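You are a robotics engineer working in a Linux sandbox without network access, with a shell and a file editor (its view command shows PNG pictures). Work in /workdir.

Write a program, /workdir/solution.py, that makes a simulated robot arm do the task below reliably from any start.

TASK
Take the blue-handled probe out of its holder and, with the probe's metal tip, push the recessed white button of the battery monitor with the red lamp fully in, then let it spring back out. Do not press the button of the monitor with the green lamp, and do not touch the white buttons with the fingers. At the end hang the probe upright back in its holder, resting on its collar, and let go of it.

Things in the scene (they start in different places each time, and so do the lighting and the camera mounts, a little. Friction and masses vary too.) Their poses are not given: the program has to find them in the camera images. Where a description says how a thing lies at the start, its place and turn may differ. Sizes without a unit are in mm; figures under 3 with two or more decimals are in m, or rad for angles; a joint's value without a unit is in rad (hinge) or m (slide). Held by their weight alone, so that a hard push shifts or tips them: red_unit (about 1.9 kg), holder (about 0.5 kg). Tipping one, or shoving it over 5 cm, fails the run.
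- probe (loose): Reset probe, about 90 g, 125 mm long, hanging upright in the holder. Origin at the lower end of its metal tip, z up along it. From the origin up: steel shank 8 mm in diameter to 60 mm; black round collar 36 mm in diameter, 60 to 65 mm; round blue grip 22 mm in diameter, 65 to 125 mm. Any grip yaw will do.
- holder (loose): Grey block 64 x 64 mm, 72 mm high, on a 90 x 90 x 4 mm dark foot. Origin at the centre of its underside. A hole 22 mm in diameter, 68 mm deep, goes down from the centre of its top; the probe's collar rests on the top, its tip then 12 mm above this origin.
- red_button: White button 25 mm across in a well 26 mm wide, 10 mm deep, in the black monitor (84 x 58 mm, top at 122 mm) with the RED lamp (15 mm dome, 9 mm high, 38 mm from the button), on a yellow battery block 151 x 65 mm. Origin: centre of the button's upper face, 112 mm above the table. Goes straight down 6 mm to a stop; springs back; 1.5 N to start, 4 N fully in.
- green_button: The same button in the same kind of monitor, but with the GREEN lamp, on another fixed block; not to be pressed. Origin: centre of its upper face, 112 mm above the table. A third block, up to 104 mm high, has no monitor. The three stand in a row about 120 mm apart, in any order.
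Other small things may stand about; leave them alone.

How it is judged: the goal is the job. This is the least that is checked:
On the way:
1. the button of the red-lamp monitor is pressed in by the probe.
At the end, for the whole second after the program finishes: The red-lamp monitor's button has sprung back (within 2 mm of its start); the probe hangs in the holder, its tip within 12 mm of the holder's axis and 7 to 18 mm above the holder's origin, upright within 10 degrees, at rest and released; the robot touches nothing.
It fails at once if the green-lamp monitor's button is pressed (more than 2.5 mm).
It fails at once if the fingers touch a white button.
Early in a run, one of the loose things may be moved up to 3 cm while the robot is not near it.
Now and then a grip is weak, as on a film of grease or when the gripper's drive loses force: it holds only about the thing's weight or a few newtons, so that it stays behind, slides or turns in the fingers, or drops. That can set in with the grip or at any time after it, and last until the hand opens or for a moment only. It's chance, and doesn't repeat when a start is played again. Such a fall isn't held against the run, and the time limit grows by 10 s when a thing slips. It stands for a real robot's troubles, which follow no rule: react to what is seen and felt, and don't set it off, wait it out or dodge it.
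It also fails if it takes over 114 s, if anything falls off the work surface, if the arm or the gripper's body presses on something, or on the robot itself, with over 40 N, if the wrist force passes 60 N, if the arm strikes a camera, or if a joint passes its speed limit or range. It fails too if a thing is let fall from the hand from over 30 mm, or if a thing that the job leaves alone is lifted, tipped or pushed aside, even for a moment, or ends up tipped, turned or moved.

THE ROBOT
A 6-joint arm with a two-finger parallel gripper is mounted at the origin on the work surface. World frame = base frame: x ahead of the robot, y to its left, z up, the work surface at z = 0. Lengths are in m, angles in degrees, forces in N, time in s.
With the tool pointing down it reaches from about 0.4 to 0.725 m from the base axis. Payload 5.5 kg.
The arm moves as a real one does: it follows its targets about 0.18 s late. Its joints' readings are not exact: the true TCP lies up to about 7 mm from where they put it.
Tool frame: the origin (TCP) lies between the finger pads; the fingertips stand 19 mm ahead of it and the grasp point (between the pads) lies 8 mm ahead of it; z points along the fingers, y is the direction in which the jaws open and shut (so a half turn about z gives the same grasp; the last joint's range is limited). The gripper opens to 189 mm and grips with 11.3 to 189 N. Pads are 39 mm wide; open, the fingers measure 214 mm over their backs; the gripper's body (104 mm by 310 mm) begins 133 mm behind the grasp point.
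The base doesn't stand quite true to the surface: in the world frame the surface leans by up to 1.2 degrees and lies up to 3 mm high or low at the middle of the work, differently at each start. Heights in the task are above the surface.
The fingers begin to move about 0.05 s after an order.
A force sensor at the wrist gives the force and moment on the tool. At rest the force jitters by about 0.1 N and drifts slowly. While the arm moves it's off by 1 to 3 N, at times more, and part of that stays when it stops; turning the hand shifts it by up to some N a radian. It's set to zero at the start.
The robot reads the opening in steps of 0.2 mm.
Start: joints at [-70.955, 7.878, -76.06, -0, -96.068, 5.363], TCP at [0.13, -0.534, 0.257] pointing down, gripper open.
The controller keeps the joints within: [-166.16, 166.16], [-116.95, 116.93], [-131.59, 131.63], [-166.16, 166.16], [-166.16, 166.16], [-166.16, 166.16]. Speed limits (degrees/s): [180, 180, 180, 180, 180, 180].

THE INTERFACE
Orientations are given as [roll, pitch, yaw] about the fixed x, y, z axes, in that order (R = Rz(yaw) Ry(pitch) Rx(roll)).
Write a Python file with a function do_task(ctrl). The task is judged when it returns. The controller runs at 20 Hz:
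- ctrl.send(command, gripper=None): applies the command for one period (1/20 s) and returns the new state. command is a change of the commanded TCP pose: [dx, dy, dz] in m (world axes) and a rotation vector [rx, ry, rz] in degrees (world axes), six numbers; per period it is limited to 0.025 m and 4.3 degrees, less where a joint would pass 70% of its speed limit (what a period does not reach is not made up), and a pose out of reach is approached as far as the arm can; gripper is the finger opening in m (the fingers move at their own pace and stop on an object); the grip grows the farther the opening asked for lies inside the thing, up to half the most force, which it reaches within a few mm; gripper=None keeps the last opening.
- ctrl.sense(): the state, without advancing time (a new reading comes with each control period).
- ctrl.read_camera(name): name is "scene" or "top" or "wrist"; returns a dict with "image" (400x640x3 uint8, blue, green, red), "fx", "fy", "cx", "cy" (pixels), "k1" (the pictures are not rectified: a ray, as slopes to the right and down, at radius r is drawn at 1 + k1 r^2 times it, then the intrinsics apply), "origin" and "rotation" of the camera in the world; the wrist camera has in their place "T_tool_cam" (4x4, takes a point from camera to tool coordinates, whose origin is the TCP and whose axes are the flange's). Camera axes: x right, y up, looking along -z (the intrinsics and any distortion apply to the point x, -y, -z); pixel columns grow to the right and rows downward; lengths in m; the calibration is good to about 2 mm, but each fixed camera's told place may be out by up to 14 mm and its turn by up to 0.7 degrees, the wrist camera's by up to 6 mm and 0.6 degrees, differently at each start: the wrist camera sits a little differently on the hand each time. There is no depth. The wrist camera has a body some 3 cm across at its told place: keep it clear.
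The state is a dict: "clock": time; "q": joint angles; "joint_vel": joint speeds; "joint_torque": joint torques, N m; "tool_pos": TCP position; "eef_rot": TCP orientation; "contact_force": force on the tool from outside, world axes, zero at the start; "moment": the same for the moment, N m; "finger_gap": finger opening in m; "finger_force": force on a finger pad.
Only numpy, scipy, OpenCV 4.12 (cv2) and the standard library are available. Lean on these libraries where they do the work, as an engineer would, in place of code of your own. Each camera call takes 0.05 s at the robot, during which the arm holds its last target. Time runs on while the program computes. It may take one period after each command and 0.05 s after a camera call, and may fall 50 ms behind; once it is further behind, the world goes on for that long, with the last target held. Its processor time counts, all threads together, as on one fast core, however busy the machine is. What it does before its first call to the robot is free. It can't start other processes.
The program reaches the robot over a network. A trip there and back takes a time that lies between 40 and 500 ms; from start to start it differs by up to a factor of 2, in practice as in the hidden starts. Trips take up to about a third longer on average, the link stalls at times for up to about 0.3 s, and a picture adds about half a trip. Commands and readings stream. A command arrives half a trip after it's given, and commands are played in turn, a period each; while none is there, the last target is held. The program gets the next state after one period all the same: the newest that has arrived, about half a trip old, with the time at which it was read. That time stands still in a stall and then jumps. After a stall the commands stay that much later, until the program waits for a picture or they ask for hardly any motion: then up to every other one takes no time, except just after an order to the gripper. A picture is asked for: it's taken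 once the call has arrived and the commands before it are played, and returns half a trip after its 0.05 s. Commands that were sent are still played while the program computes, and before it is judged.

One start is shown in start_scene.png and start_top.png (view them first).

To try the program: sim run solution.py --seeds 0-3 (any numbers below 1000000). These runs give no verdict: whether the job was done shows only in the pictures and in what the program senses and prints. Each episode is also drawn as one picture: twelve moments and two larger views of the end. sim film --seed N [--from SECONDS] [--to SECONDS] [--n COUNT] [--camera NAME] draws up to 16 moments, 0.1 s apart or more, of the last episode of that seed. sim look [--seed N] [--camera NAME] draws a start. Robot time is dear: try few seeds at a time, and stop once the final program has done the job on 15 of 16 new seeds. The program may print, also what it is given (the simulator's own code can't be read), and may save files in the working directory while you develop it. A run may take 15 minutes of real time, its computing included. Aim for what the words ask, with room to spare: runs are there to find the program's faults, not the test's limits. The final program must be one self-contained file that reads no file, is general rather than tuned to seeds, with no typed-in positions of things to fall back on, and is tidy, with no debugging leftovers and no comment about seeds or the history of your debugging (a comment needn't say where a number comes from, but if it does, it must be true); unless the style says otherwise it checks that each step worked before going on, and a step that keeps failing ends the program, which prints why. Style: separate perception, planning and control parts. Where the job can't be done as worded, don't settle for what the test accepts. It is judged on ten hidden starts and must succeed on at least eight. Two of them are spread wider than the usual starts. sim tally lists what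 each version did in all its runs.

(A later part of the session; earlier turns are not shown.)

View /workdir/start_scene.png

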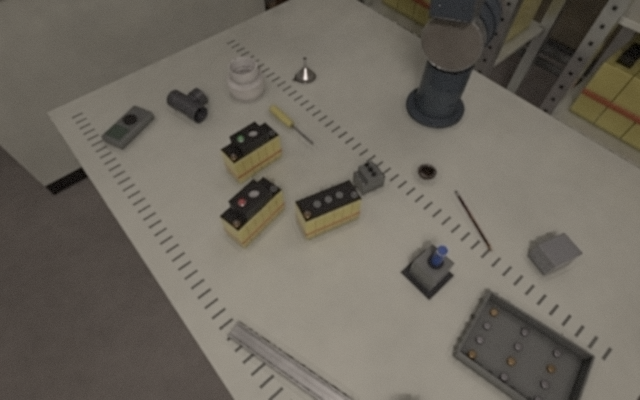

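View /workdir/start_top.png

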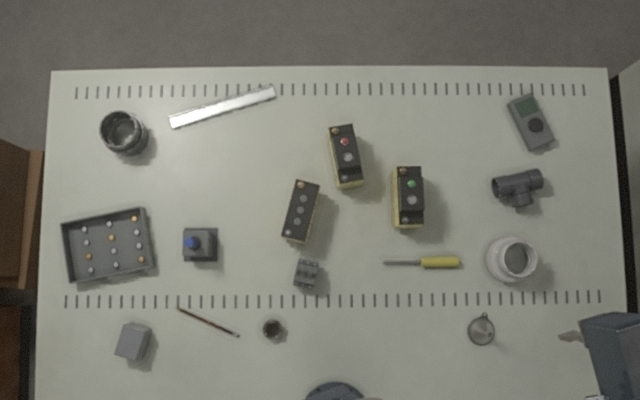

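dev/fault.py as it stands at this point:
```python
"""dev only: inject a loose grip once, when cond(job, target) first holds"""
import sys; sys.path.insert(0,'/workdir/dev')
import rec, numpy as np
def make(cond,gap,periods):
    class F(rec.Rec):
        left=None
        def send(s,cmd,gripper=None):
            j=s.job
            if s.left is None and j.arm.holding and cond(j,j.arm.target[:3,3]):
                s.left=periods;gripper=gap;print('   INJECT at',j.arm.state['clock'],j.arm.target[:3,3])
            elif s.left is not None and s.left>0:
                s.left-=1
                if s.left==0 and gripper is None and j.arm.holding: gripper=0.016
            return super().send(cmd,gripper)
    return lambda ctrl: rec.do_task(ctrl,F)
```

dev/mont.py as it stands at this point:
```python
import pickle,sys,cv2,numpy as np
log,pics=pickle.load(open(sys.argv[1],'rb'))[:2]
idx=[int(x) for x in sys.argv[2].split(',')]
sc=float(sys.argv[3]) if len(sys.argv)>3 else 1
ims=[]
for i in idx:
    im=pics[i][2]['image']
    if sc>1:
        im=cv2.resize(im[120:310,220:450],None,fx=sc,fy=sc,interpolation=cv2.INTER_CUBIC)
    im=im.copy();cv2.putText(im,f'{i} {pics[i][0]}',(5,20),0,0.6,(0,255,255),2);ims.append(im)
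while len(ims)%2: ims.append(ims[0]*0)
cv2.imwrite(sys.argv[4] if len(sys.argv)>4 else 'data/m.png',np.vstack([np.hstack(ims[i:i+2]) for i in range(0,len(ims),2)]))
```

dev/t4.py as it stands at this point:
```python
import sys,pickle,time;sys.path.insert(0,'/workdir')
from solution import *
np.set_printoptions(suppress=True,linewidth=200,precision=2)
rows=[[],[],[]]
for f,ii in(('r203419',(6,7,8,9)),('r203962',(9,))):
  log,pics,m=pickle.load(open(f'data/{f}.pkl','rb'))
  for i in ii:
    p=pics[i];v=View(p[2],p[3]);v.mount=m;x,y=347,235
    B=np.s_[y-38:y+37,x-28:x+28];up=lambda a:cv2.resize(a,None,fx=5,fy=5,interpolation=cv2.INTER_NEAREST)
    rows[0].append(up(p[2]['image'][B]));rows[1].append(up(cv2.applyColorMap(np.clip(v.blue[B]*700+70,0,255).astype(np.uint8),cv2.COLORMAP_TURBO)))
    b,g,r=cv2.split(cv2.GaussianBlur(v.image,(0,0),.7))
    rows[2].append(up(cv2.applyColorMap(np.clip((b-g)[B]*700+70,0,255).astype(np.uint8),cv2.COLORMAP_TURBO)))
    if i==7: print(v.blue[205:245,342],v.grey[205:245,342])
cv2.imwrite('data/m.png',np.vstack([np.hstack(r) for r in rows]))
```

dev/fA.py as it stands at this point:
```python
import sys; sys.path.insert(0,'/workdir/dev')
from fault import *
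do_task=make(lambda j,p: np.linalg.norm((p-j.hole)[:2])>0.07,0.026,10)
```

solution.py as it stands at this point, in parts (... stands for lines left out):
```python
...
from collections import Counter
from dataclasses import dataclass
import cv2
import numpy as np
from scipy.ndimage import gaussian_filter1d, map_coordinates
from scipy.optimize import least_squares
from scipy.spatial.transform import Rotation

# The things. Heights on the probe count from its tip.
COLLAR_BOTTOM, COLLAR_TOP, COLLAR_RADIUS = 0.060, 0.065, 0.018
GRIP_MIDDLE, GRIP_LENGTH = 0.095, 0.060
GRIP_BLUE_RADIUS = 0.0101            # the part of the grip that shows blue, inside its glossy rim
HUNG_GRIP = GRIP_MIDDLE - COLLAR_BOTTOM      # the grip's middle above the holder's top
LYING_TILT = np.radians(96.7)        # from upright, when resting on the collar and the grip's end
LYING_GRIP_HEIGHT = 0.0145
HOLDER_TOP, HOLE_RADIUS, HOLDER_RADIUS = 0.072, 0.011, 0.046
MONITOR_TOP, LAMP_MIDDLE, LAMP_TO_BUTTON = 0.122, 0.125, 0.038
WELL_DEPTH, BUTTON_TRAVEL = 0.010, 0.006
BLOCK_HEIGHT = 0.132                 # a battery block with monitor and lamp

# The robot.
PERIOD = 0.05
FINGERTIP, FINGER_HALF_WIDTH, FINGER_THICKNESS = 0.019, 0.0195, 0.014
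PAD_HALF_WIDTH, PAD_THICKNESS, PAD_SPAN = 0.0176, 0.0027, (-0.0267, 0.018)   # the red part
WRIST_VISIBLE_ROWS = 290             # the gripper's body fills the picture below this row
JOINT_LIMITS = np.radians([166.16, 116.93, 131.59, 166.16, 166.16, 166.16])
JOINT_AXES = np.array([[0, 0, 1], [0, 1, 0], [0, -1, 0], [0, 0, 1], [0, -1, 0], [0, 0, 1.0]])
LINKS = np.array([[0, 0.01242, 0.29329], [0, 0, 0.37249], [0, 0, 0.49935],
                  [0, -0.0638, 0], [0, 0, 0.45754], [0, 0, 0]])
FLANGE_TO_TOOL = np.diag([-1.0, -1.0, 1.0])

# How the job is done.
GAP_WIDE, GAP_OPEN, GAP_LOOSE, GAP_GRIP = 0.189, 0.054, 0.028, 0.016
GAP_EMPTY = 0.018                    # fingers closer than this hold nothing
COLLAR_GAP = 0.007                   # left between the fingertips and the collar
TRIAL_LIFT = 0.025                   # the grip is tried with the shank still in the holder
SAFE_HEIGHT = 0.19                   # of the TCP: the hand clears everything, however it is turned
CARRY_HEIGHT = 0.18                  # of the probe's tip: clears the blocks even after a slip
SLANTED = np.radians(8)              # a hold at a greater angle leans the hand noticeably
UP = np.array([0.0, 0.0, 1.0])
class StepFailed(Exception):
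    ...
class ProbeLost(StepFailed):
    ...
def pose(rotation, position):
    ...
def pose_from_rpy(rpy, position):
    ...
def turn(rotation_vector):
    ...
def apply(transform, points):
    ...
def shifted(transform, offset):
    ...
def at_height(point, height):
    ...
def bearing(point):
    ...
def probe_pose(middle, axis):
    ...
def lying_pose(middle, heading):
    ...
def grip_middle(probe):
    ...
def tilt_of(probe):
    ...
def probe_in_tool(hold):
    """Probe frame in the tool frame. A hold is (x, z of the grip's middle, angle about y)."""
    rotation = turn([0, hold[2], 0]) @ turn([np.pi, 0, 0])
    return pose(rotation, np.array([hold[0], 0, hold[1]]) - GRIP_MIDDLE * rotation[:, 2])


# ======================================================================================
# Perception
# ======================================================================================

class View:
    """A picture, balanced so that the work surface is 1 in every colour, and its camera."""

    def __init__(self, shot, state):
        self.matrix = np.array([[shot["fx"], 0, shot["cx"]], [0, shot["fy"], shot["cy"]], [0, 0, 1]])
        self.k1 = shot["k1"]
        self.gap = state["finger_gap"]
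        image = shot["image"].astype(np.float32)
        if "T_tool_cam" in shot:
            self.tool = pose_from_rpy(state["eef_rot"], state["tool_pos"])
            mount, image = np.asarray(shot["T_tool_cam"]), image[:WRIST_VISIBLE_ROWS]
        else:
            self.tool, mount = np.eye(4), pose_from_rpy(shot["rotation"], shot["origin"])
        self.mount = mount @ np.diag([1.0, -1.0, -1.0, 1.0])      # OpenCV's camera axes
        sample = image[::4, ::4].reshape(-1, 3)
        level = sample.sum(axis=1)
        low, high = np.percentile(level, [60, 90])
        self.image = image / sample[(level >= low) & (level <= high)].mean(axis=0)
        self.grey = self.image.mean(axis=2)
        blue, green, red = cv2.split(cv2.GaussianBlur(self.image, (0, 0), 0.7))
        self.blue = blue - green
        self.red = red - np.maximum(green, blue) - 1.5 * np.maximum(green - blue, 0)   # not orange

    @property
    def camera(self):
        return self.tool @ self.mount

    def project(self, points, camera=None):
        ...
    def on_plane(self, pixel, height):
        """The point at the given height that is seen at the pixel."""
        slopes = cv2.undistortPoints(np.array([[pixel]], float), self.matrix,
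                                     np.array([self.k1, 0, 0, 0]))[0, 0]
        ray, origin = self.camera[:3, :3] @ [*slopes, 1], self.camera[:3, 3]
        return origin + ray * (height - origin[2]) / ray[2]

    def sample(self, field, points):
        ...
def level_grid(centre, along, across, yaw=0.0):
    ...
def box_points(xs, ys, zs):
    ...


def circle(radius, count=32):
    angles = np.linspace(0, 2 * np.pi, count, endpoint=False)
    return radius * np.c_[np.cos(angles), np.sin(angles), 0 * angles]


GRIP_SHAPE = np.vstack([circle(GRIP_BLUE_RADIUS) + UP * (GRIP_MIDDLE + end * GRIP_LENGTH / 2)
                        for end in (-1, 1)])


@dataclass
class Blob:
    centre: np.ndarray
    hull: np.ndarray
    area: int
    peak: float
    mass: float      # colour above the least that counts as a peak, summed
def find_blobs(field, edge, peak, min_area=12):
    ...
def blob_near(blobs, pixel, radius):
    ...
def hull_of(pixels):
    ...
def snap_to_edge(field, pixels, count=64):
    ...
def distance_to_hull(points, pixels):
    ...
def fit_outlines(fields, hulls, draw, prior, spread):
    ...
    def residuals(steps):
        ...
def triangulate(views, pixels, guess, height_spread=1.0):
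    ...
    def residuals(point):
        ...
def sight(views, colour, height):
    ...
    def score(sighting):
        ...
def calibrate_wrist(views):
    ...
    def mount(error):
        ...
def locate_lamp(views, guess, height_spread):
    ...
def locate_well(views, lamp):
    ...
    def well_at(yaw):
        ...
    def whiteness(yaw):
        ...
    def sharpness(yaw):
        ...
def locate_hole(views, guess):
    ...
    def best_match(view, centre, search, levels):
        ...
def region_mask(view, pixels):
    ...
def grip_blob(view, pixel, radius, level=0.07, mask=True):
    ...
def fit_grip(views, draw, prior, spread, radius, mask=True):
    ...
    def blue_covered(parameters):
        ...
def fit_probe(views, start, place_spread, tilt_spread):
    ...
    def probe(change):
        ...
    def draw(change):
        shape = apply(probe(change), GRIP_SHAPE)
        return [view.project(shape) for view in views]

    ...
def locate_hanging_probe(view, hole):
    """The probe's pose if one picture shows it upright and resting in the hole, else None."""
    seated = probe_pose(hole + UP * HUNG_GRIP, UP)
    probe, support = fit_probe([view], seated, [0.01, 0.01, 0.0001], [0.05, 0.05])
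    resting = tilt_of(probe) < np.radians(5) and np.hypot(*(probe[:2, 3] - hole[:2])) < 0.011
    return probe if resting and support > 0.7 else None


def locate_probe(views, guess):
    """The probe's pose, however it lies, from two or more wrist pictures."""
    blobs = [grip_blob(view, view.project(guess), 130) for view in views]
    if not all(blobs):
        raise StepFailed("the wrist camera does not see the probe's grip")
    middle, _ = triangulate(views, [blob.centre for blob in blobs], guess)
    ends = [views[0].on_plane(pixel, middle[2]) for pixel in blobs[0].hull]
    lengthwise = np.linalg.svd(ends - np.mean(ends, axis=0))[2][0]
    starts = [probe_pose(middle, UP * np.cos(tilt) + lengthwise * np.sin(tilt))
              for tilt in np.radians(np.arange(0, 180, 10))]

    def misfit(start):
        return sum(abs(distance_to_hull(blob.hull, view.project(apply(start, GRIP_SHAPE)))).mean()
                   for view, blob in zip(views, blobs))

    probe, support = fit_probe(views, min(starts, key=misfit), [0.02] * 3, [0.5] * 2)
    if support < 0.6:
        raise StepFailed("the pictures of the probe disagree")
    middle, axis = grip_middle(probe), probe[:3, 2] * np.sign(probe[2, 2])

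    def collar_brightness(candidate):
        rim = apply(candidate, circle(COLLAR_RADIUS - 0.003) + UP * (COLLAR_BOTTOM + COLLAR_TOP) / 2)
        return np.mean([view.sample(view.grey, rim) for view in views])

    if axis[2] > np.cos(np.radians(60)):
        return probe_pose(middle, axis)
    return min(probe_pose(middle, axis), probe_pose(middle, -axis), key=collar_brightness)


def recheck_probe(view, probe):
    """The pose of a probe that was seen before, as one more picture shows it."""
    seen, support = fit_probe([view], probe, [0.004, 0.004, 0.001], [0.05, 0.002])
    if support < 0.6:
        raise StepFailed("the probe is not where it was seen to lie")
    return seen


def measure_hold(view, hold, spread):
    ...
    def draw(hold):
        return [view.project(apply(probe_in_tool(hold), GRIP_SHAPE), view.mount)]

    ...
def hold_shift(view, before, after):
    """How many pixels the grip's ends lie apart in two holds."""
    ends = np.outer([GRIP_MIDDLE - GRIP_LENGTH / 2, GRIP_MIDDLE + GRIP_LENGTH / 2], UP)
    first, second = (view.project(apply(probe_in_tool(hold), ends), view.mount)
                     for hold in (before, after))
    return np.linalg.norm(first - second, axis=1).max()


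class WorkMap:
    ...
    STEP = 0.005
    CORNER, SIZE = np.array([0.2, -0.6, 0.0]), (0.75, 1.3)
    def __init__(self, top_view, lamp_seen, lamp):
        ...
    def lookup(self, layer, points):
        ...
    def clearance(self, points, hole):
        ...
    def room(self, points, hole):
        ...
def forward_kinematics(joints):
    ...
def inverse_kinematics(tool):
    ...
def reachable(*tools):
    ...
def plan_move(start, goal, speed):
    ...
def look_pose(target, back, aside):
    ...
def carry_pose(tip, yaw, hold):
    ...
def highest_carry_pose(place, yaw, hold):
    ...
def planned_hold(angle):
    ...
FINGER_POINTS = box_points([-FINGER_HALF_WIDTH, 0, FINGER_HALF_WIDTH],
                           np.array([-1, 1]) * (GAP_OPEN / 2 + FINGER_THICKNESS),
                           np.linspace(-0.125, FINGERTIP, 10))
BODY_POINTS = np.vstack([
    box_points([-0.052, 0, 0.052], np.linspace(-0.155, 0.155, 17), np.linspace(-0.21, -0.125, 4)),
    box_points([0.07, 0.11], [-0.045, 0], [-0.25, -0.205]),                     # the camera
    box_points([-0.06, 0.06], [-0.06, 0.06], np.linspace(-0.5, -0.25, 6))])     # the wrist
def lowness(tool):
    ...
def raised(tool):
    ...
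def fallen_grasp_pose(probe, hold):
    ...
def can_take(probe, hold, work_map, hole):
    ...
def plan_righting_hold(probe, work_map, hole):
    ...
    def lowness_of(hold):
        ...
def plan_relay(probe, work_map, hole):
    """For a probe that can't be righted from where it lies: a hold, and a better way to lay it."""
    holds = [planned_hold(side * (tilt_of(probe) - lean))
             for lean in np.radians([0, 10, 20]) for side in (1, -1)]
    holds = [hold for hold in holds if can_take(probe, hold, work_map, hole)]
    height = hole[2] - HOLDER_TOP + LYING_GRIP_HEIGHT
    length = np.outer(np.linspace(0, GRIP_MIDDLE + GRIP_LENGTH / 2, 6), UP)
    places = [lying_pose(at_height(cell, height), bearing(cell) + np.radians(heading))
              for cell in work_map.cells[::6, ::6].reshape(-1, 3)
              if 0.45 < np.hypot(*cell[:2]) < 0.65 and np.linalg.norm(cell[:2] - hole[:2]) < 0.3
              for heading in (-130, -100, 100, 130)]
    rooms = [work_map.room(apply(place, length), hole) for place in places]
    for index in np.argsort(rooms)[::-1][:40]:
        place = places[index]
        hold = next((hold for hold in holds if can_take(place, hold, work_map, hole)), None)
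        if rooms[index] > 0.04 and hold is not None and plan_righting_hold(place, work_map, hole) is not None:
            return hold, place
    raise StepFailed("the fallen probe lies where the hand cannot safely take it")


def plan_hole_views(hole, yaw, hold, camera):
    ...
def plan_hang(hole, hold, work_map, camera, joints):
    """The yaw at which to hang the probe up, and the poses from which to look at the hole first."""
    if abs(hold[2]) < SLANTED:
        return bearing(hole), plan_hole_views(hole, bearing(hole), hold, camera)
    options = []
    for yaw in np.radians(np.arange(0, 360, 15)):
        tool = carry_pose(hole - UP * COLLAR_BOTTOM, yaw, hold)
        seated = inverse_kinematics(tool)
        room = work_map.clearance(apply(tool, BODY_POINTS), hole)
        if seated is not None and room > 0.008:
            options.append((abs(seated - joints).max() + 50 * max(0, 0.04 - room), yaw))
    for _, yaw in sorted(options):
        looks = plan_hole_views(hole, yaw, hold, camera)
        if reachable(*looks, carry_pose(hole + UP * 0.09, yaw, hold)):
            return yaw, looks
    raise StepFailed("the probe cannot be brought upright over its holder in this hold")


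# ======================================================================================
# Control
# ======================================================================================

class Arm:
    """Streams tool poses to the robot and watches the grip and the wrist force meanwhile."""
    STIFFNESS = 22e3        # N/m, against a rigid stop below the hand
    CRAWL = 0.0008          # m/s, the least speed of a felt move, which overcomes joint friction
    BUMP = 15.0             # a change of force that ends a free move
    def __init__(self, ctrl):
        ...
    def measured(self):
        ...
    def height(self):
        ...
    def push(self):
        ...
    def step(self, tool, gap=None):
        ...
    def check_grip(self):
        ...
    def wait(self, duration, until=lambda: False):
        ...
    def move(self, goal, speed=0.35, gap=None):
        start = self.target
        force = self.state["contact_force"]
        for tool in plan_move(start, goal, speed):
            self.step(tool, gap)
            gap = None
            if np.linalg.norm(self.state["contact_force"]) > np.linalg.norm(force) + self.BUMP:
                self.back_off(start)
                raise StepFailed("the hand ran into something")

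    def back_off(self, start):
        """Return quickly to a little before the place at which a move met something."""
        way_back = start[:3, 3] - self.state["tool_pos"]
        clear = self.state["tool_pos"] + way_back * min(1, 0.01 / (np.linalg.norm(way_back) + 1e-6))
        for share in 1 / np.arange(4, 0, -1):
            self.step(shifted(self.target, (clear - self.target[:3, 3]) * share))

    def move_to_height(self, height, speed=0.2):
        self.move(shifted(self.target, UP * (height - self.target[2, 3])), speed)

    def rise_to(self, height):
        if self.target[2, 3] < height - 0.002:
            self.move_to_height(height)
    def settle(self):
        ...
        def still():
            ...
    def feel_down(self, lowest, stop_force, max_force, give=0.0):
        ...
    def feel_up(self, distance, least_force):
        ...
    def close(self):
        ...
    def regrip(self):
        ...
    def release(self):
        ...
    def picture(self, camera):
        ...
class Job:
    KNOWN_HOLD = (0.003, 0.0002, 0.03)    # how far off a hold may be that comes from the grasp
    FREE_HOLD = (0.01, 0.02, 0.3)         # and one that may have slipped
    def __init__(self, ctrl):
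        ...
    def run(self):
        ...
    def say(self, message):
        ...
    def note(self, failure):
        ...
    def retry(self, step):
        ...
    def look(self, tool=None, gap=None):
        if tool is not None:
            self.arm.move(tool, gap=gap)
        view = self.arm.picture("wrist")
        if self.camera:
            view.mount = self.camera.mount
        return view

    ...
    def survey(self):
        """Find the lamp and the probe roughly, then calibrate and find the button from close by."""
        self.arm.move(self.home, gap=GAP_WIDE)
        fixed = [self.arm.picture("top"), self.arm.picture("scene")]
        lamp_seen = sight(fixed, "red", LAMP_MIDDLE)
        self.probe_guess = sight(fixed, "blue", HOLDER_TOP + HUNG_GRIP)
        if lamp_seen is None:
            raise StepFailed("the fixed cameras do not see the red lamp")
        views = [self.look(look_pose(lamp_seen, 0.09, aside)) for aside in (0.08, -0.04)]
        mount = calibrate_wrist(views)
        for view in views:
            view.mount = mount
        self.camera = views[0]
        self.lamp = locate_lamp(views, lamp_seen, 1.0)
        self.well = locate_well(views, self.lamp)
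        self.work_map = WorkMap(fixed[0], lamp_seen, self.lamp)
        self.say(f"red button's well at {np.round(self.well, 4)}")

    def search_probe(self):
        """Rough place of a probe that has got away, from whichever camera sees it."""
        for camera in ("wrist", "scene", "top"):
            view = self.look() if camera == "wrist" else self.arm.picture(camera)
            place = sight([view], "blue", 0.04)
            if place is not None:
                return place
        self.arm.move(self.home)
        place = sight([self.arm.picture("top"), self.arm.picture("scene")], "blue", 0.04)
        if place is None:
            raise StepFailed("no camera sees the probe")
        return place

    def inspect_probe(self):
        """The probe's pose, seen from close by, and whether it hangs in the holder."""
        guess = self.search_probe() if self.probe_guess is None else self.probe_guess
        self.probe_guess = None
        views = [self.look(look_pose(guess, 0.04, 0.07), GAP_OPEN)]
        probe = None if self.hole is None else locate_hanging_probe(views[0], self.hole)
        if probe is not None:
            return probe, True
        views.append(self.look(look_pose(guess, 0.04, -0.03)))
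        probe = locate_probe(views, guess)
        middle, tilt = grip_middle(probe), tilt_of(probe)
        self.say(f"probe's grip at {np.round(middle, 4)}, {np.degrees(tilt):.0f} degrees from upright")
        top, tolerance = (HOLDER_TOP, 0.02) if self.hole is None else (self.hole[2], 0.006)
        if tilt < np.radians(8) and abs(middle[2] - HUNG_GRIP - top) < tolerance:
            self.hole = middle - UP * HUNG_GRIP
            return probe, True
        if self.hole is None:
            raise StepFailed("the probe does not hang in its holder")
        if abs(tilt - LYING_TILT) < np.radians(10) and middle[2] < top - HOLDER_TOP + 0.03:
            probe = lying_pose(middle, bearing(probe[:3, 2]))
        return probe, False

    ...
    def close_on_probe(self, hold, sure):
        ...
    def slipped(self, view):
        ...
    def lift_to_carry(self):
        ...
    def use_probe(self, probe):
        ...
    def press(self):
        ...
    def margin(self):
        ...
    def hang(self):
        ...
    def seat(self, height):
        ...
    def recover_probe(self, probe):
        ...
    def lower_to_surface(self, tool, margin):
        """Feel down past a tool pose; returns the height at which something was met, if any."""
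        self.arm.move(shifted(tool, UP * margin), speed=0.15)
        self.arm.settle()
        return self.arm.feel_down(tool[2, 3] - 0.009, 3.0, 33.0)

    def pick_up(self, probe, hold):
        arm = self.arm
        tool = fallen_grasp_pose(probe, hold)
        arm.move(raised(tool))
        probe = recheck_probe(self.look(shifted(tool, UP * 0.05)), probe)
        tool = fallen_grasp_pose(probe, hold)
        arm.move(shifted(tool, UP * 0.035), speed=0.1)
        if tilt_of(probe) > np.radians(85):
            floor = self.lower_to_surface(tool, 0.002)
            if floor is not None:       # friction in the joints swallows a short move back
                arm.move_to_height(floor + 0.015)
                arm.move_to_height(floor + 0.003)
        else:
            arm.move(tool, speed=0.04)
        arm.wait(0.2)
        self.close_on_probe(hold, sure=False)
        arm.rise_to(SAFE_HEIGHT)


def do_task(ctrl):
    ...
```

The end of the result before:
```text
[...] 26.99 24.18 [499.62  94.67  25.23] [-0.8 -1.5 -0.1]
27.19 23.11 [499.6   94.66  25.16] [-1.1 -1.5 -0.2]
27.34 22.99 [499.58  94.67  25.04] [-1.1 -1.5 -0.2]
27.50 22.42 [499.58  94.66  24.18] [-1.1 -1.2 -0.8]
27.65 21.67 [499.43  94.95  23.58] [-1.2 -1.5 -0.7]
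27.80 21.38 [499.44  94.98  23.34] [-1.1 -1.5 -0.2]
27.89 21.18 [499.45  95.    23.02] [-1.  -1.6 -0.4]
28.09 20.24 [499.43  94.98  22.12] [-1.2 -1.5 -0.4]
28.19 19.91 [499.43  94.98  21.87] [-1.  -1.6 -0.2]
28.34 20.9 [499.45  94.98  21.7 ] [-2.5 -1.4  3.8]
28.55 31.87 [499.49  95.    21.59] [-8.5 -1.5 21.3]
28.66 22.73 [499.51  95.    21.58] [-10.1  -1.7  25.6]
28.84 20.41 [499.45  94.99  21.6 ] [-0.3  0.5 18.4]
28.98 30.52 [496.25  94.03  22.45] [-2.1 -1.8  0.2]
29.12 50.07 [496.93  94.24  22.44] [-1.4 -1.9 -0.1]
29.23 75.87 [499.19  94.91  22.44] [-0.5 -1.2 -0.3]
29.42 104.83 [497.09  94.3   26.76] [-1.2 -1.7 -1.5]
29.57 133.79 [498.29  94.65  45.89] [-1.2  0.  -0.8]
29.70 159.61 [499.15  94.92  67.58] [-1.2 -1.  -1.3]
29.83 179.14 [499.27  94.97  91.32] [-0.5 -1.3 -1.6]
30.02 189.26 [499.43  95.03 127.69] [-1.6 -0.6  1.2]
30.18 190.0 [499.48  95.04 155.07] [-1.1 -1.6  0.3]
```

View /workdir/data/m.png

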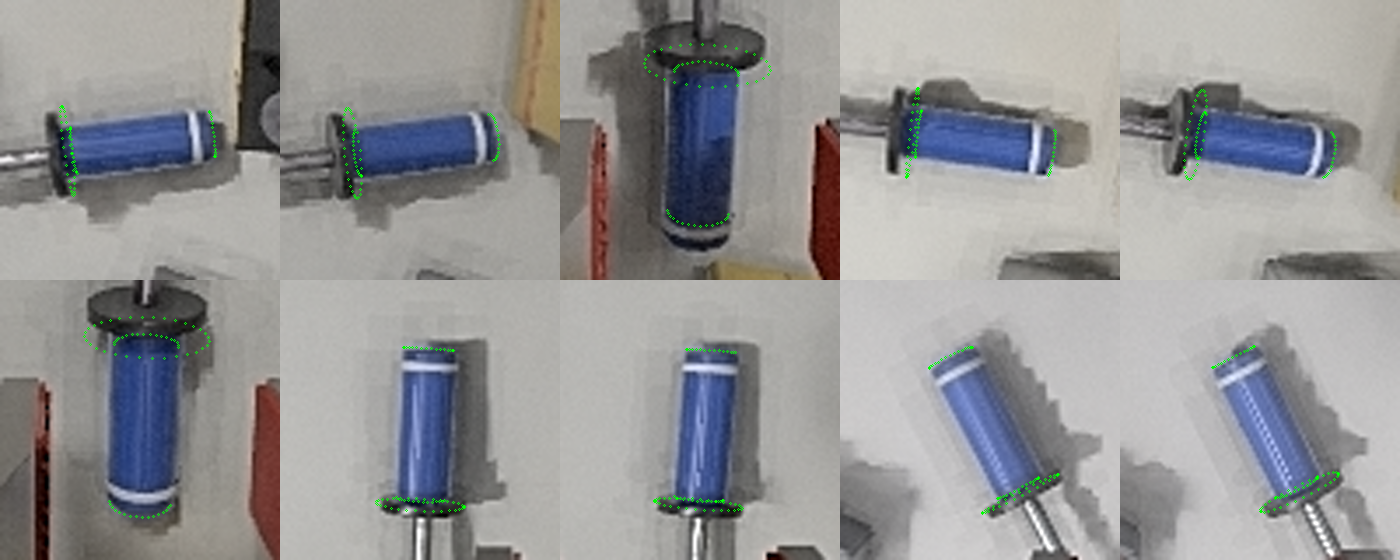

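```bash
cd /workdir; python3 - <<'E'
s=open('solution.py').read()
def rep(a,b):
    global s
    assert s.count(a)==1,(s.count(a),a)
    s=s.replace(a,b)
def between(a,b,new):
    global s
    i=s.index(a);j=s.index(b,i) if b else len(s);s=s[:i]+new+s[j:]
between('GRIP_SHAPE = ','@dataclass','''GRIP_RING = circle(GRIP_BLUE_RADIUS)


def grip_pixels(view, probe, camera):
    """Pixels whose hull is the blue of the grip, for a probe and a camera in the same frame."""
    eye = (camera[:3, 3] - probe[:3, 3]) @ probe[:3, :3]
    foot = GRIP_RING
    if eye[2] < COLLAR_TOP:       # from the tip's side the blue begins behind the collar's near rim
        near = at_height(eye, 0.0) / np.hypot(*eye[:2])
        foot = foot + np.outer(COLLAR_RADIUS - 0.0015 - foot @ near, near)
    rings = np.vstack([foot + UP * COLLAR_TOP, GRIP_RING + UP * PROBE_LENGTH])
    return view.project(apply(probe, rings), camera)


''')
rep('GRIP_MIDDLE, GRIP_LENGTH = 0.095, 0.060','GRIP_MIDDLE, PROBE_LENGTH = 0.095, 0.125')
rep('np.outer([GRIP_MIDDLE - GRIP_LENGTH / 2, GRIP_MIDDLE + GRIP_LENGTH / 2], UP)','np.outer([COLLAR_TOP, PROBE_LENGTH], UP)')
rep('np.linspace(0, GRIP_MIDDLE + GRIP_LENGTH / 2, 6)','np.linspace(0, PROBE_LENGTH, 6)')
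rep('''        shape = apply(probe(change), GRIP_SHAPE)
        return [view.project(shape) for view in views]
''','''        return [grip_pixels(view, probe(change), view.camera) for view in views]
''')
rep('return [view.project(apply(probe_in_tool(hold), GRIP_SHAPE), view.mount)]','return [grip_pixels(view, probe_in_tool(hold), view.mount)]')
between('def locate_probe(','def recheck_probe','''def locate_probe(views, guess, surface):
    """The probe's pose, however it stands or lies, from wrist pictures and the surface's height."""
    blobs = [grip_blob(view, view.project(guess), 130) for view in views]
    if not all(blobs):
        raise StepFailed("the wrist camera does not see the probe's grip")
    middle, _ = triangulate(views, [blob.centre for blob in blobs], guess)
    outline = [views[0].on_plane(pixel, middle[2]) for pixel in blobs[0].hull]
    heading = bearing(np.linalg.svd(outline - np.mean(outline, axis=0))[2][0])

    def misfit(probe):
        return sum(abs(distance_to_hull(blob.hull, grip_pixels(view, probe, view.camera))).mean()
                   for view, blob in zip(views, blobs))

    def collar_brightness(probe):
        rim = apply(probe, circle(COLLAR_RADIUS - 0.003) + UP * (COLLAR_BOTTOM + COLLAR_TOP) / 2)
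        return np.mean([view.sample(view.grey, rim) for view in views])

    def fit_toward(heading):
        if middle[2] < surface + 2 * LYING_GRIP_HEIGHT:
            start = lying_pose(views[0].on_plane(blobs[0].centre, surface + LYING_GRIP_HEIGHT), heading)
            return fit_probe(views, start, [0.01, 0.01, 0.001], [0.2, 0.001])
        starts = [probe_pose(middle, turn(UP * heading) @ [np.sin(tilt), 0, np.cos(tilt)])
                  for tilt in np.radians(np.arange(0, 121, 10))]
        return fit_probe(views, min(starts, key=misfit), [0.02] * 3, [0.5] * 2)

    fits = [fit_toward(heading)]
    if tilt_of(fits[0][0]) > np.radians(8) or fits[0][1] < 0.8:
        fits.append(fit_toward(heading + np.pi))
    probes = [probe for probe, support in fits if support > 0.6]
    if not probes:
        raise StepFailed("the pictures of the probe disagree")
    return min(probes, key=collar_brightness)


''')
rep('''        probe = locate_probe(views, guess)
        middle, tilt = grip_middle(probe), tilt_of(probe)
''','''        top, tolerance = (HOLDER_TOP, 0.02) if self.hole is None else (self.hole[2], 0.006)
        probe = locate_probe(views, guess, top - HOLDER_TOP)
        middle, tilt = grip_middle(probe), tilt_of(probe)
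''')
rep('''from upright")
        top, tolerance = (HOLDER_TOP, 0.02) if self.hole is None else (self.hole[2], 0.006)
''','''from upright")
''')
between('''        if abs(tilt - LYING_TILT)''','''        return probe, False''','')
rep('''WRIST_VISIBLE_ROWS = 290             # the gripper's body fills the picture below this row
''','''WRIST_VISIBLE_ROWS = 290             # the gripper's body fills the picture below about this row
''')
rep('''    @property
    def camera(self):''','''    def correct_mount(self, mount):
        """Use the wrist camera's calibrated pose, and blank the gripper's faintly blue body."""
        self.mount = mount
        fingertips = self.project([FINGER_HALF_WIDTH, 0, FINGERTIP], mount)
        self.blue[round(fingertips[1]) + 69:] = 0

    @property
    def camera(self):''')
rep("            view.mount = self.camera.mount","            view.correct_mount(self.camera.mount)")
rep("            view.mount = mount\n        self.camera","            view.correct_mount(mount)\n        self.camera")
rep("return origin + ray * (height - origin[2]) / ray[2]","return origin + ray * (height - origin[2]) / min(ray[2], -1e-3)")
rep("0.122, 0.125, 0.038","0.122, 0.124, 0.038")
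between('''        start = self.target
        force =''','''    def back_off''','''        start, force = self.target, self.state["contact_force"]
        way = goal[:3, 3] - start[:3, 3]
        way = way / (np.linalg.norm(way) + 1e-9)
        for tool in plan_move(start, goal, speed):
            self.step(tool, gap)
            gap = None
            if min(force @ way, 0) - self.state["contact_force"] @ way > self.BUMP:
                self.back_off(way)
                raise StepFailed("the hand ran into something")

''')
between('''    def back_off''','''    def move_to_height''','''    def back_off(self, way):
        """Return quickly to a little before the place at which a move met something."""
        offset = self.state["tool_pos"] - 0.01 * way - self.target[:3, 3]
        count = int(np.linalg.norm(offset) / 0.015) + 1
        for _ in range(count):
            self.step(shifted(self.target, offset / count))

''')
rep('''# a change of force that ends a free move''','''# a force against the motion that ends a free move''')
rep("3.0, 33.0)","3.0, 28.0)")
open('solution.py','w').write(s)
E
cat > dev/t8.py <<'E'
import sys,pickle,time;sys.path.insert(0,'/workdir')
from solution import *
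np.set_printoptions(suppress=True,linewidth=200,precision=1)
for f,g,sf,sets in(('rd6087c',[.498,.093,.015],.003,((9,10),(13,14),(17,18),(22,23),(4,5))),('ra74c02',[.476,.065,.015],.008,((9,10),(4,5))),('r203962',[.595,.309,.022],.008,((13,14),(16,17),(4,5))),('r203419',[.6226,.498,.014],.002,((13,14),(4,5)))):
    log,pics,m=pickle.load(open(f'data/{f}.pkl','rb'))
    def W(i):
        v=View(pics[i][2],pics[i][3]);v.correct_mount(m);return v
    for ii in sets:
        V=[W(i) for i in ii];gg=np.array(g) if ii[0]>4 else sight([View(pics[0][2],pics[0][3])],'blue',.107)
        t=time.process_time();p=locate_probe(V,gg,sf);print(f,ii,grip_middle(p)*1e3,np.degrees([tilt_of(p),bearing(p[:3,2])]),'%.2f'%(time.process_time()-t),fit_probe(V,p,[.001]*3,[.01]*2)[1])
        if ii==(9,10): p=recheck_probe(W(11),p);print('   re',grip_middle(p)*1e3,np.degrees([tilt_of(p),bearing(p[:3,2])]))
        if ii[0]>4:
            p=locate_probe(V,gg,-.1);print('   free',grip_middle(p)*1e3,np.degrees([tilt_of(p),bearing(p[:3,2])]))
    if f=='ra74c02':
        for i,a in((12,96.7),(14,65),(15,65),(16,65)):
            h=planned_hold(np.radians(a));print(i,h*[1e3,1e3,57.3],measure_hold(W(i),h,Job.KNOWN_HOLD)*[1e3,1e3,57.3],measure_hold(W(i),h,Job.FREE_HOLD)*[1e3,1e3,57.3])
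E
python3 dev/t8.py
```

```text
rd6087c (9, 10) [498.4  94.5  17. ] [ 96.7 -72.5] 1.56 0.984375
   re [498.4  95.1  16.9] [ 96.7 -71.9]
   free [497.8  93.9  11.2] [ 95.4 -72.5]
rd6087c (13, 14) [498.1  94.2  16.9] [ 96.7 -72.6] 1.07 0.984375
   free [497.5  93.2   9.2] [ 93.4 -72.1]
rd6087c (17, 18) [498.2  94.2  16.9] [ 96.7 -72.8] 1.22 0.984375
   free [497.6  93.6  10.4] [ 94.5 -72.6]
rd6087c (22, 23) [497.   94.1  16.9] [ 96.7 -72.3] 1.38 0.984375
   free [496.2  93.6   9.3] [ 95.3 -72. ]
rd6087c (4, 5) [532.4 235.6 110. ] [   1.5 -164.8] 0.45 0.96875
ra74c02 (9, 10) [477.5  65.9  21.9] [ 96.7 -93. ] 1.80 0.953125
   re [476.8  68.2  21.4] [ 96.7 -91.5]
   free [476.2  65.9  11.5] [ 98.8 -92. ]
ra74c02 (4, 5) [477.9 257.7 115.1] [   0.5 -112.8] 0.57 0.9375
12 [-4.5 12.2 96.7] [ 1.1 12.2 97.4] [ 2.  10.8 98.4]
14 [-4.3 15.6 65. ] [-4.7 15.6 64.4] [-5.8 18.  63.1]
15 [-4.3 15.6 65. ] [-3.4 15.6 64.8] [-3.3 14.7 63.3]
16 [-4.3 15.6 65. ] [-3.2 15.6 64.7] [-2.8 13.2 63.2]
r203962 (13, 14) [595.4 308.8  22.4] [96.7 23.7] 1.51 1.0
   free [595.5 308.8  22.1] [92.8 23.8]
r203962 (16, 17) [595.  308.9  22.8] [96.7 23.4] 1.55 1.0
   free [595.1 309.   23.4] [92.2 23.8]
r203962 (4, 5) [442.4 235.  115.6] [  0.6 -84.7] 0.48 0.9375
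r203419 (13, 14) [623.1 498.5  15.8] [96.7 65.1] 1.19 1.0
   free [622.6 498.1  11.4] [95.9 65.2]
r203419 (4, 5) [553.4 337.3 109.1] [ 0.7 44.8] 0.52 0.953125
```

```bash
cd /workdir; python3 - <<'E'
s=open('solution.py').read()
def rep(a,b):
    global s
    assert s.count(a)==1,(s.count(a),a)
    s=s.replace(a,b)
rep('''        top, tolerance = (HOLDER_TOP, 0.02) if self.hole is None else (self.hole[2], 0.006)
        probe = locate_probe(views, guess, top - HOLDER_TOP)
''','''        probe = locate_probe(views, guess, 0.0 if self.hole is None else self.surface_at(guess))
''')
rep('''        if tilt < np.radians(8) and abs(middle''','''        top, tolerance = (HOLDER_TOP, 0.02) if self.hole is None else (self.hole[2], 0.006)
        if tilt < np.radians(8) and abs(middle''')
rep('''    def search_probe(self):''','''    def surface_at(self, point):
        """Height of the work surface, between what the holder and the monitor show of it."""
        span = (self.well - self.hole)[:2]
        share = (point - self.hole)[:2] @ span / (span @ span)
        return np.interp(share, [0, 1], [self.hole[2] - HOLDER_TOP, self.well[2] - MONITOR_TOP])

    def search_probe(self):''')
rep("self.lower_to_surface(tool, 0.002)","self.lower_to_surface(tool, 0.003)")
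open('solution.py','w').write(s)
E
cat > dev/fB.py <<'E'
import sys; sys.path.insert(0,'/workdir/dev')
from fault import *
do_task=make(lambda j,p: j.pressed and p[2]>0.225,0.026,10)
E
cat > dev/fC.py <<'E'
import sys; sys.path.insert(0,'/workdir/dev')
from fault import *
do_task=make(lambda j,p: True,0.0235,10**6)
E
cat > dev/fD.py <<'E'
import sys; sys.path.insert(0,'/workdir/dev')
from fault import *
do_task=make(lambda j,p: np.linalg.norm((p-j.hole)[:2])>0.07,0.0235,1)
E
sim run dev/fA.py --seeds 3; sim run dev/fC.py --seeds 6;  sim run dev/fD.py --seeds 7; sim run dev/fB.py --seeds 8
```

```text
seed 3: ran (100.51 s, 1.51 s of it while the program computed)
  peaks (forces smoothed over 0.04 s; joint_speed as a share of its limit): {'wrist_N': 19.47, 'joint_speed': 0.51}
  printed:
    [  5.7 s] red button's well at [ 0.6151 -0.1518  0.1253]
    [  9.6 s] probe's grip at [0.5322 0.2356 0.1093], 2 degrees from upright
    [ 12.5 s] holding the probe, 1 degrees to the fingers
       INJECT at 15.3833 [0.53967763 0.15310606 0.27098276]
    [ 17.1 s] the probe slipped out of the fingers
    [ 21.4 s] probe's grip at [0.5389 0.0924 0.0167], 97 degrees from upright
    [ 32.7 s] holding the probe, 96 degrees to the fingers
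    [ 50.6 s] holding the probe, 62 degrees to the fingers
    [ 66.2 s] let go of the probe in the holder, its collar felt to rest
    [ 73.3 s] holding the probe, 1 degrees to the fingers
    [ 86.8 s] pressed: first touch 11.9 mm down the well, stop 5.5 mm further, rebound felt for 5.8 mm
    [ 96.8 s] let go of the probe in the holder, its collar felt to rest
    [ 99.0 s] done: the button was pressed and the probe hangs in its holder
    /workdir/data/r9d3c1c.pkl
seed 3 drawn, picture: /workdir/pics/film_13_3.png
1 run
seed 6: ran (58.98 s, 0.75 s of it while the program computed)
  peaks (forces smoothed over 0.04 s; joint_speed as a share of its limit): {'wrist_N': 11.98, 'joint_speed': 0.22}
  printed:
    [  7.0 s] red button's well at [0.6952 0.0032 0.1252]
    [ 11.4 s] probe's grip at [0.5431 0.4006 0.115 ], 1 degrees from upright
    [ 14.5 s] holding the probe, 1 degrees to the fingers
       INJECT at 14.5417 [0.54310351 0.40059392 0.11099233]
    [ 16.0 s] the probe has moved 21 mm and -0 degrees in the fingers
    [ 24.4 s] let go of the probe in the holder
    [ 24.9 s] the grip was too weak to lift the probe
    [ 29.8 s] holding the probe, 1 degrees to the fingers
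    [ 44.0 s] pressed: first touch 8.6 mm down the well, stop 6.2 mm further, rebound felt for 5.8 mm
    [ 55.2 s] let go of the probe in the holder, its collar felt to rest
    [ 57.4 s] done: the button was pressed and the probe hangs in its holder
    /workdir/data/re2f119.pkl
seed 6 drawn, picture: /workdir/pics/film_14_6.png
1 run
seed 7: ran (65.02 s, 0.79 s of it while the program computed)
  peaks (forces smoothed over 0.04 s; joint_speed as a share of its limit): {'wrist_N': 18.53, 'joint_speed': 0.26}
  printed:
    [  6.6 s] red button's well at [ 0.6844 -0.0387  0.1273]
    [ 10.6 s] probe's grip at [0.4125 0.2264 0.1131], 1 degrees from upright
    [ 13.7 s] holding the probe, 0 degrees to the fingers
       INJECT at 16.6583 [0.4601691  0.16980631 0.27100651]
    [ 18.6 s] the probe has moved 7 mm and 1 degrees in the fingers
    [ 31.8 s] let go of the probe in the holder, its collar felt to rest
    [ 32.4 s] the grip was too weak to press with
    [ 37.3 s] holding the probe, 0 degrees to the fingers
    [ 50.9 s] pressed: first touch 10.5 mm down the well, stop 5.7 mm further, rebound felt for 5.7 mm
    [ 61.3 s] let go of the probe in the holder, its collar felt to rest
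    [ 63.5 s] done: the button was pressed and the probe hangs in its holder
    /workdir/data/r1412ff.pkl
seed 7 drawn, picture: /workdir/pics/film_15_7.png
1 run
seed 8: ran (60.39 s, 0.75 s of it while the program computed)
  peaks (forces smoothed over 0.04 s; joint_speed as a share of its limit): {'wrist_N': 11.19, 'joint_speed': 0.28}
  printed:
    [  6.4 s] the pictures of the red lamp disagree
    [ 15.2 s] red button's well at [ 0.4726 -0.0867  0.1282]
    [ 19.5 s] probe's grip at [0.447  0.3453 0.1101], 0 degrees from upright
    [ 22.8 s] holding the probe, 1 degrees to the fingers
    [ 40.3 s] pressed: first touch 12.8 mm down the well, stop 5.5 mm further, rebound felt for 5.3 mm
       INJECT at 40.5 [ 0.472636   -0.08906308  0.23037293]
    [ 42.4 s] the probe slipped out of the fingers
    [ 47.9 s] the wrist camera does not see the probe's grip
    [ 52.9 s] the wrist camera does not see the probe's grip
    [ 58.9 s] giving up: the wrist camera does not see the probe's grip
    /workdir/data/r0a7f47.pkl
seed 8 drawn, picture: /workdir/pics/film_16_8.png
1 run
```

```bash
cd /workdir; python3 - <<'E'
import pickle,numpy as np
for f in ('r0a7f47',):
    log,pics,m=pickle.load(open(f'data/{f}.pkl','rb'));print([(i,p[0],p[1][0]) for i,p in enumerate(pics)])
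E
python3 dev/mont.py data/r0a7f47.pkl 0,4,2,3,6,7,13,14,15,16
```

View /workdir/data/m.png

```text
[(0, '0.6', 't'), (1, '1.3', 's'), (2, '4.5', 'w'), (3, '6.4', 'w'), (4, '9.8', 't'), (5, '10.3', 's'), (6, '13.4', 'w'), (7, '15.2', 'w'), (8, '17.8', 'w'), (9, '19.5', 'w'), (10, '22.8', 'w'), (11, '24.3', 'w'), (12, '28.4', 'w'), (13, '43.4', 'w'), (14, '46.1', 'w'), (15, '47.9', 'w'), (16, '48.9', 'w'), (17, '51.1', 'w'), (18, '52.9', 'w'), (19, '53.9', 'w'), (20, '57.0', 'w'), (21, '58.9', 'w')]
```

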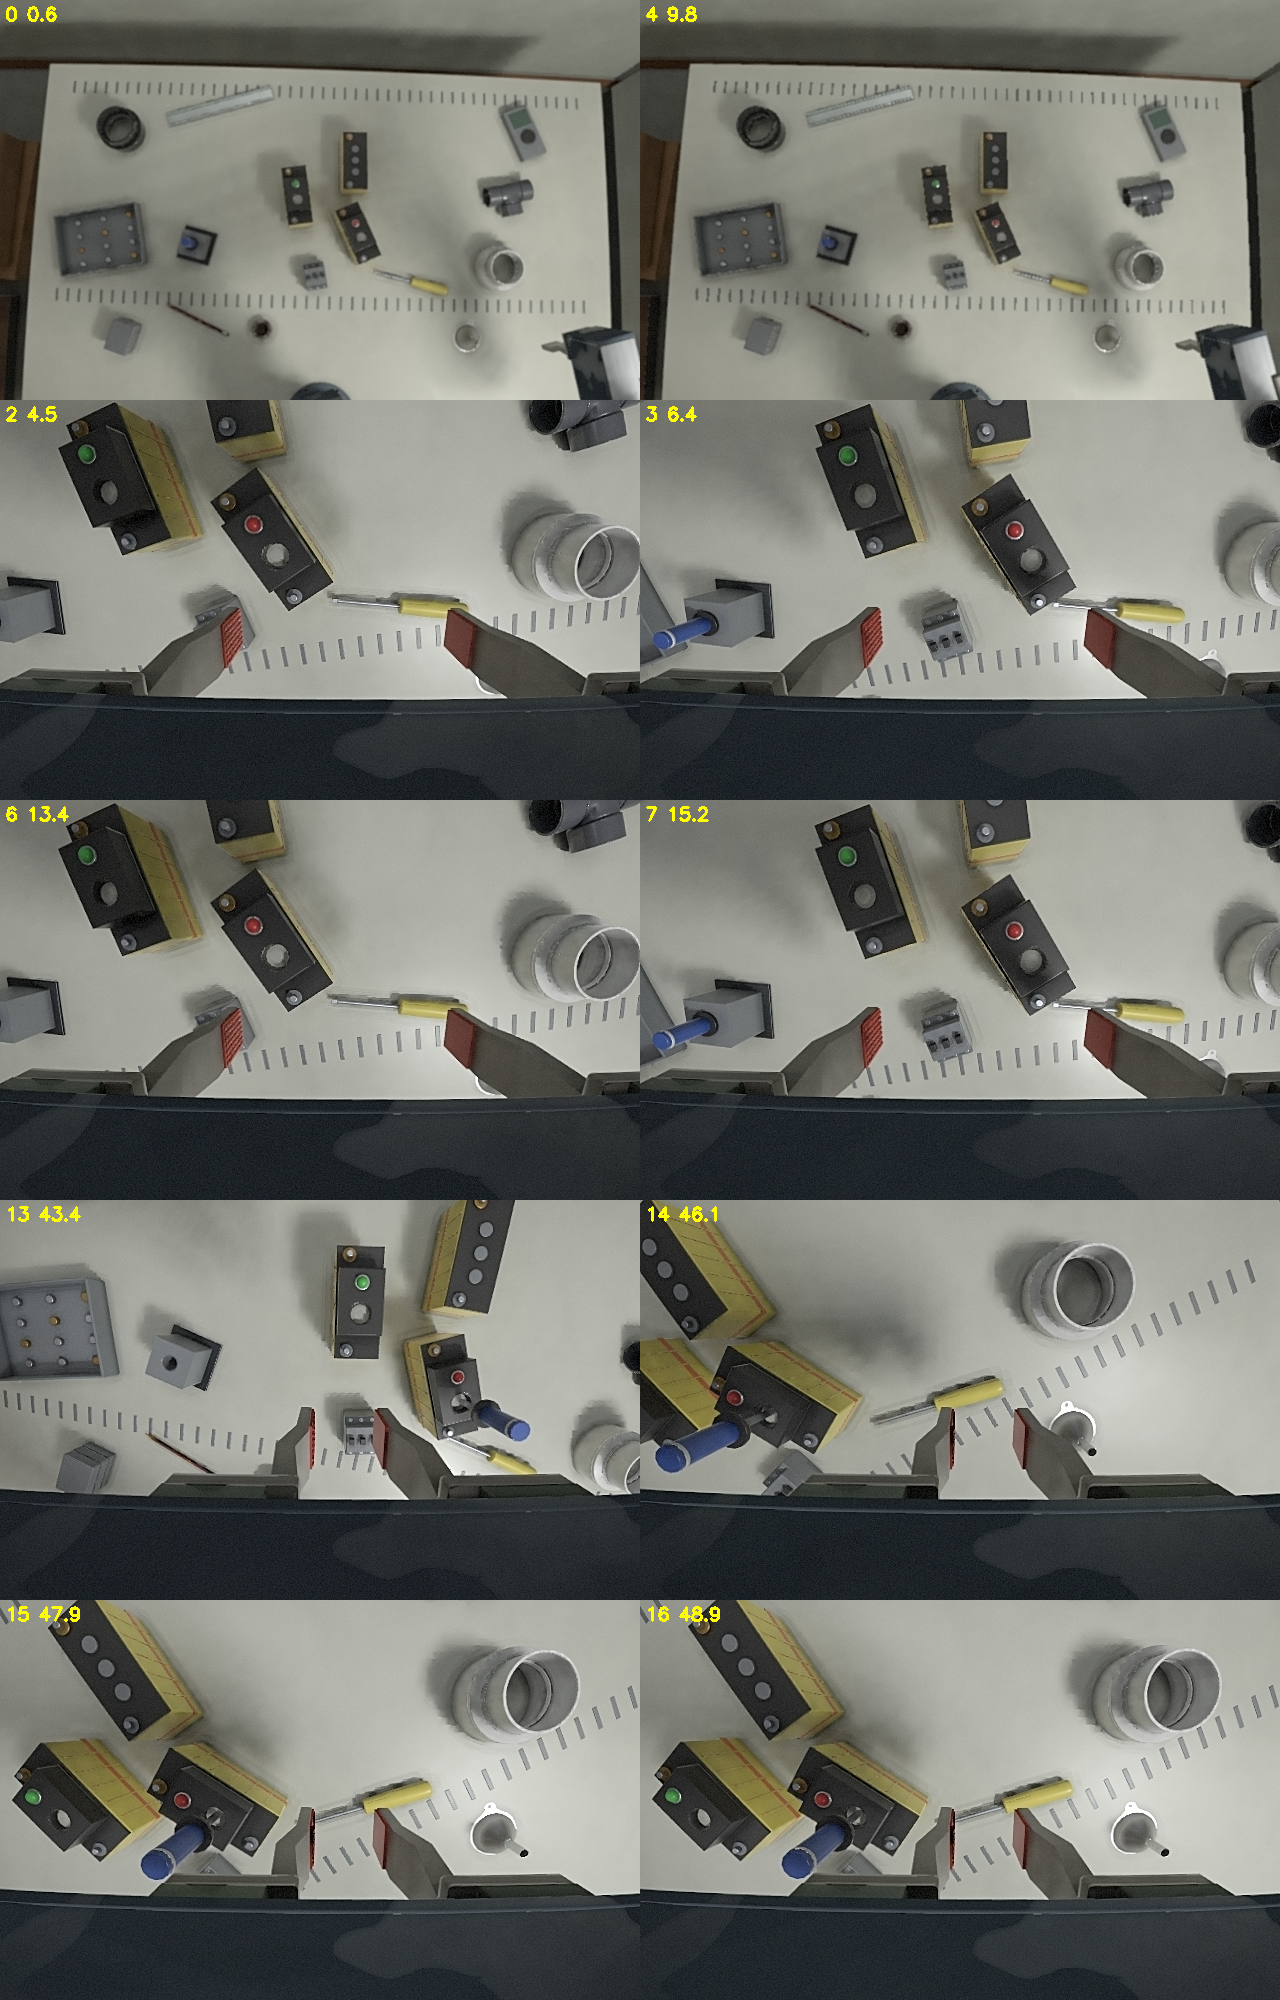

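```bash
cd /workdir; cat > dev/t9.py <<'E'
import sys,pickle,time;sys.path.insert(0,'/workdir')
from solution import *
np.set_printoptions(suppress=True,linewidth=200,precision=2)
log,pics,m=pickle.load(open('data/r0a7f47.pkl','rb'))
l=np.array([.508,-.0735,.130])
for i in (2,3,6,7,12):
    v=View(pics[i][2],pics[i][3]);v.correct_mount(m);s=pics[i][3]
    k=max(k for k in range(len(log)) if log[k][2]['clock']<s['clock']-.01)
    print(i,s['clock'],'lamp',locate_lamp([v],l,1e-4)*1e3,'off',(s['tool_pos']-log[k][0])*1e3,'vel',s['joint_vel'],'last',log[k][2]['clock'],(log[k][2]['tool_pos']-log[k][0])*1e3)
for p,g,s in log:
    if 3.2<s['clock']<4.9: print('%.2f'%s['clock'],p*1e3,s['tool_pos']*1e3)
E
python3 dev/t9.py
```

```text
2 4.5333 lamp [508.63 -70.87 130.  ] off [-0.72 -0.17 -0.04] vel [ 0.14 -0.03  0.44  0.15  0.12 -0.09] last 3.9333 [-20.6  -30.21   7.32]
3 6.4333 lamp [504.8  -70.39 130.  ] off [ 0.46 -0.08  0.9 ] vel [-0.01 -0.07 -0.22 -0.09 -0.14  0.19] last 5.7917 [  2.56 -15.28   3.52]
6 13.4 lamp [508.5  -70.93 130.  ] off [-0.93 -0.53 -0.03] vel [ 0.17  0.28  0.58 -0.11  0.25  0.06] last 12.8583 [-18.75 -26.69   6.34]
7 15.2167 lamp [505.59 -70.54 130.  ] off [ 0.56 -0.46  1.1 ] vel [ 0.09 -0.06 -0.23  0.27 -0.14  0.02] last 14.5417 [  1.24 -25.41   3.39]
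12 28.4167 lamp [506.91 -72.98 130.  ] off [-0.28 -0.02  0.37] vel [ 0.06  0.29  0.02 -0.04  0.23 -0.18] last 27.5667 [ 4.79 44.68  2.17]
3.23 [ 389.88 -165.65  193.72] [ 268.44 -340.68  224.86]
3.27 [ 394.34 -159.3   192.63] [ 278.17 -326.9   222.47]
3.32 [ 398.09 -153.97  191.71] [ 286.23 -315.45  220.47]
3.33 [ 401.11 -149.73  190.98] [ 289.44 -310.9   219.69]
3.38 [ 403.29 -146.6   190.44] [ 298.97 -297.31  217.31]
3.43 [ 404.61 -144.65  190.11] [ 308.37 -283.92  214.98]
3.52 [ 405.07 -143.99  190.  ] [ 323.57 -262.18  211.19]
3.57 [ 405.07 -143.99  190.  ] [ 332.36 -249.6   209.01]
3.62 [ 405.07 -143.99  190.  ] [ 340.85 -237.45  206.9 ]
3.62 [ 405.07 -143.99  190.  ] [ 340.85 -237.45  206.9 ]
3.73 [ 405.07 -143.99  190.  ] [ 358.16 -212.94  203.72]
3.77 [ 405.07 -143.99  190.  ] [ 365.54 -202.58  202.51]
3.83 [ 405.07 -143.99  190.  ] [ 373.41 -191.3   200.83]
3.88 [ 405.07 -143.99  190.  ] [ 379.36 -182.38  199.15]
3.93 [ 405.07 -143.99  190.  ] [ 384.47 -174.2   197.32]
4.58 [ 405.29 -142.66  190.  ] [ 404.53 -144.15  190.08]
4.62 [ 405.92 -138.9   190.  ] [ 404.65 -144.15  190.15]
4.67 [ 406.82 -133.05  190.  ] [ 404.76 -144.15  190.22]
4.72 [ 408.   -125.46  190.  ] [ 404.83 -144.14  190.26]
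4.81 [ 409.38 -116.49  190.  ] [ 404.92 -144.13  190.32]
4.86 [ 410.97 -106.48  190.  ] [ 404.96 -144.12  190.34]
```

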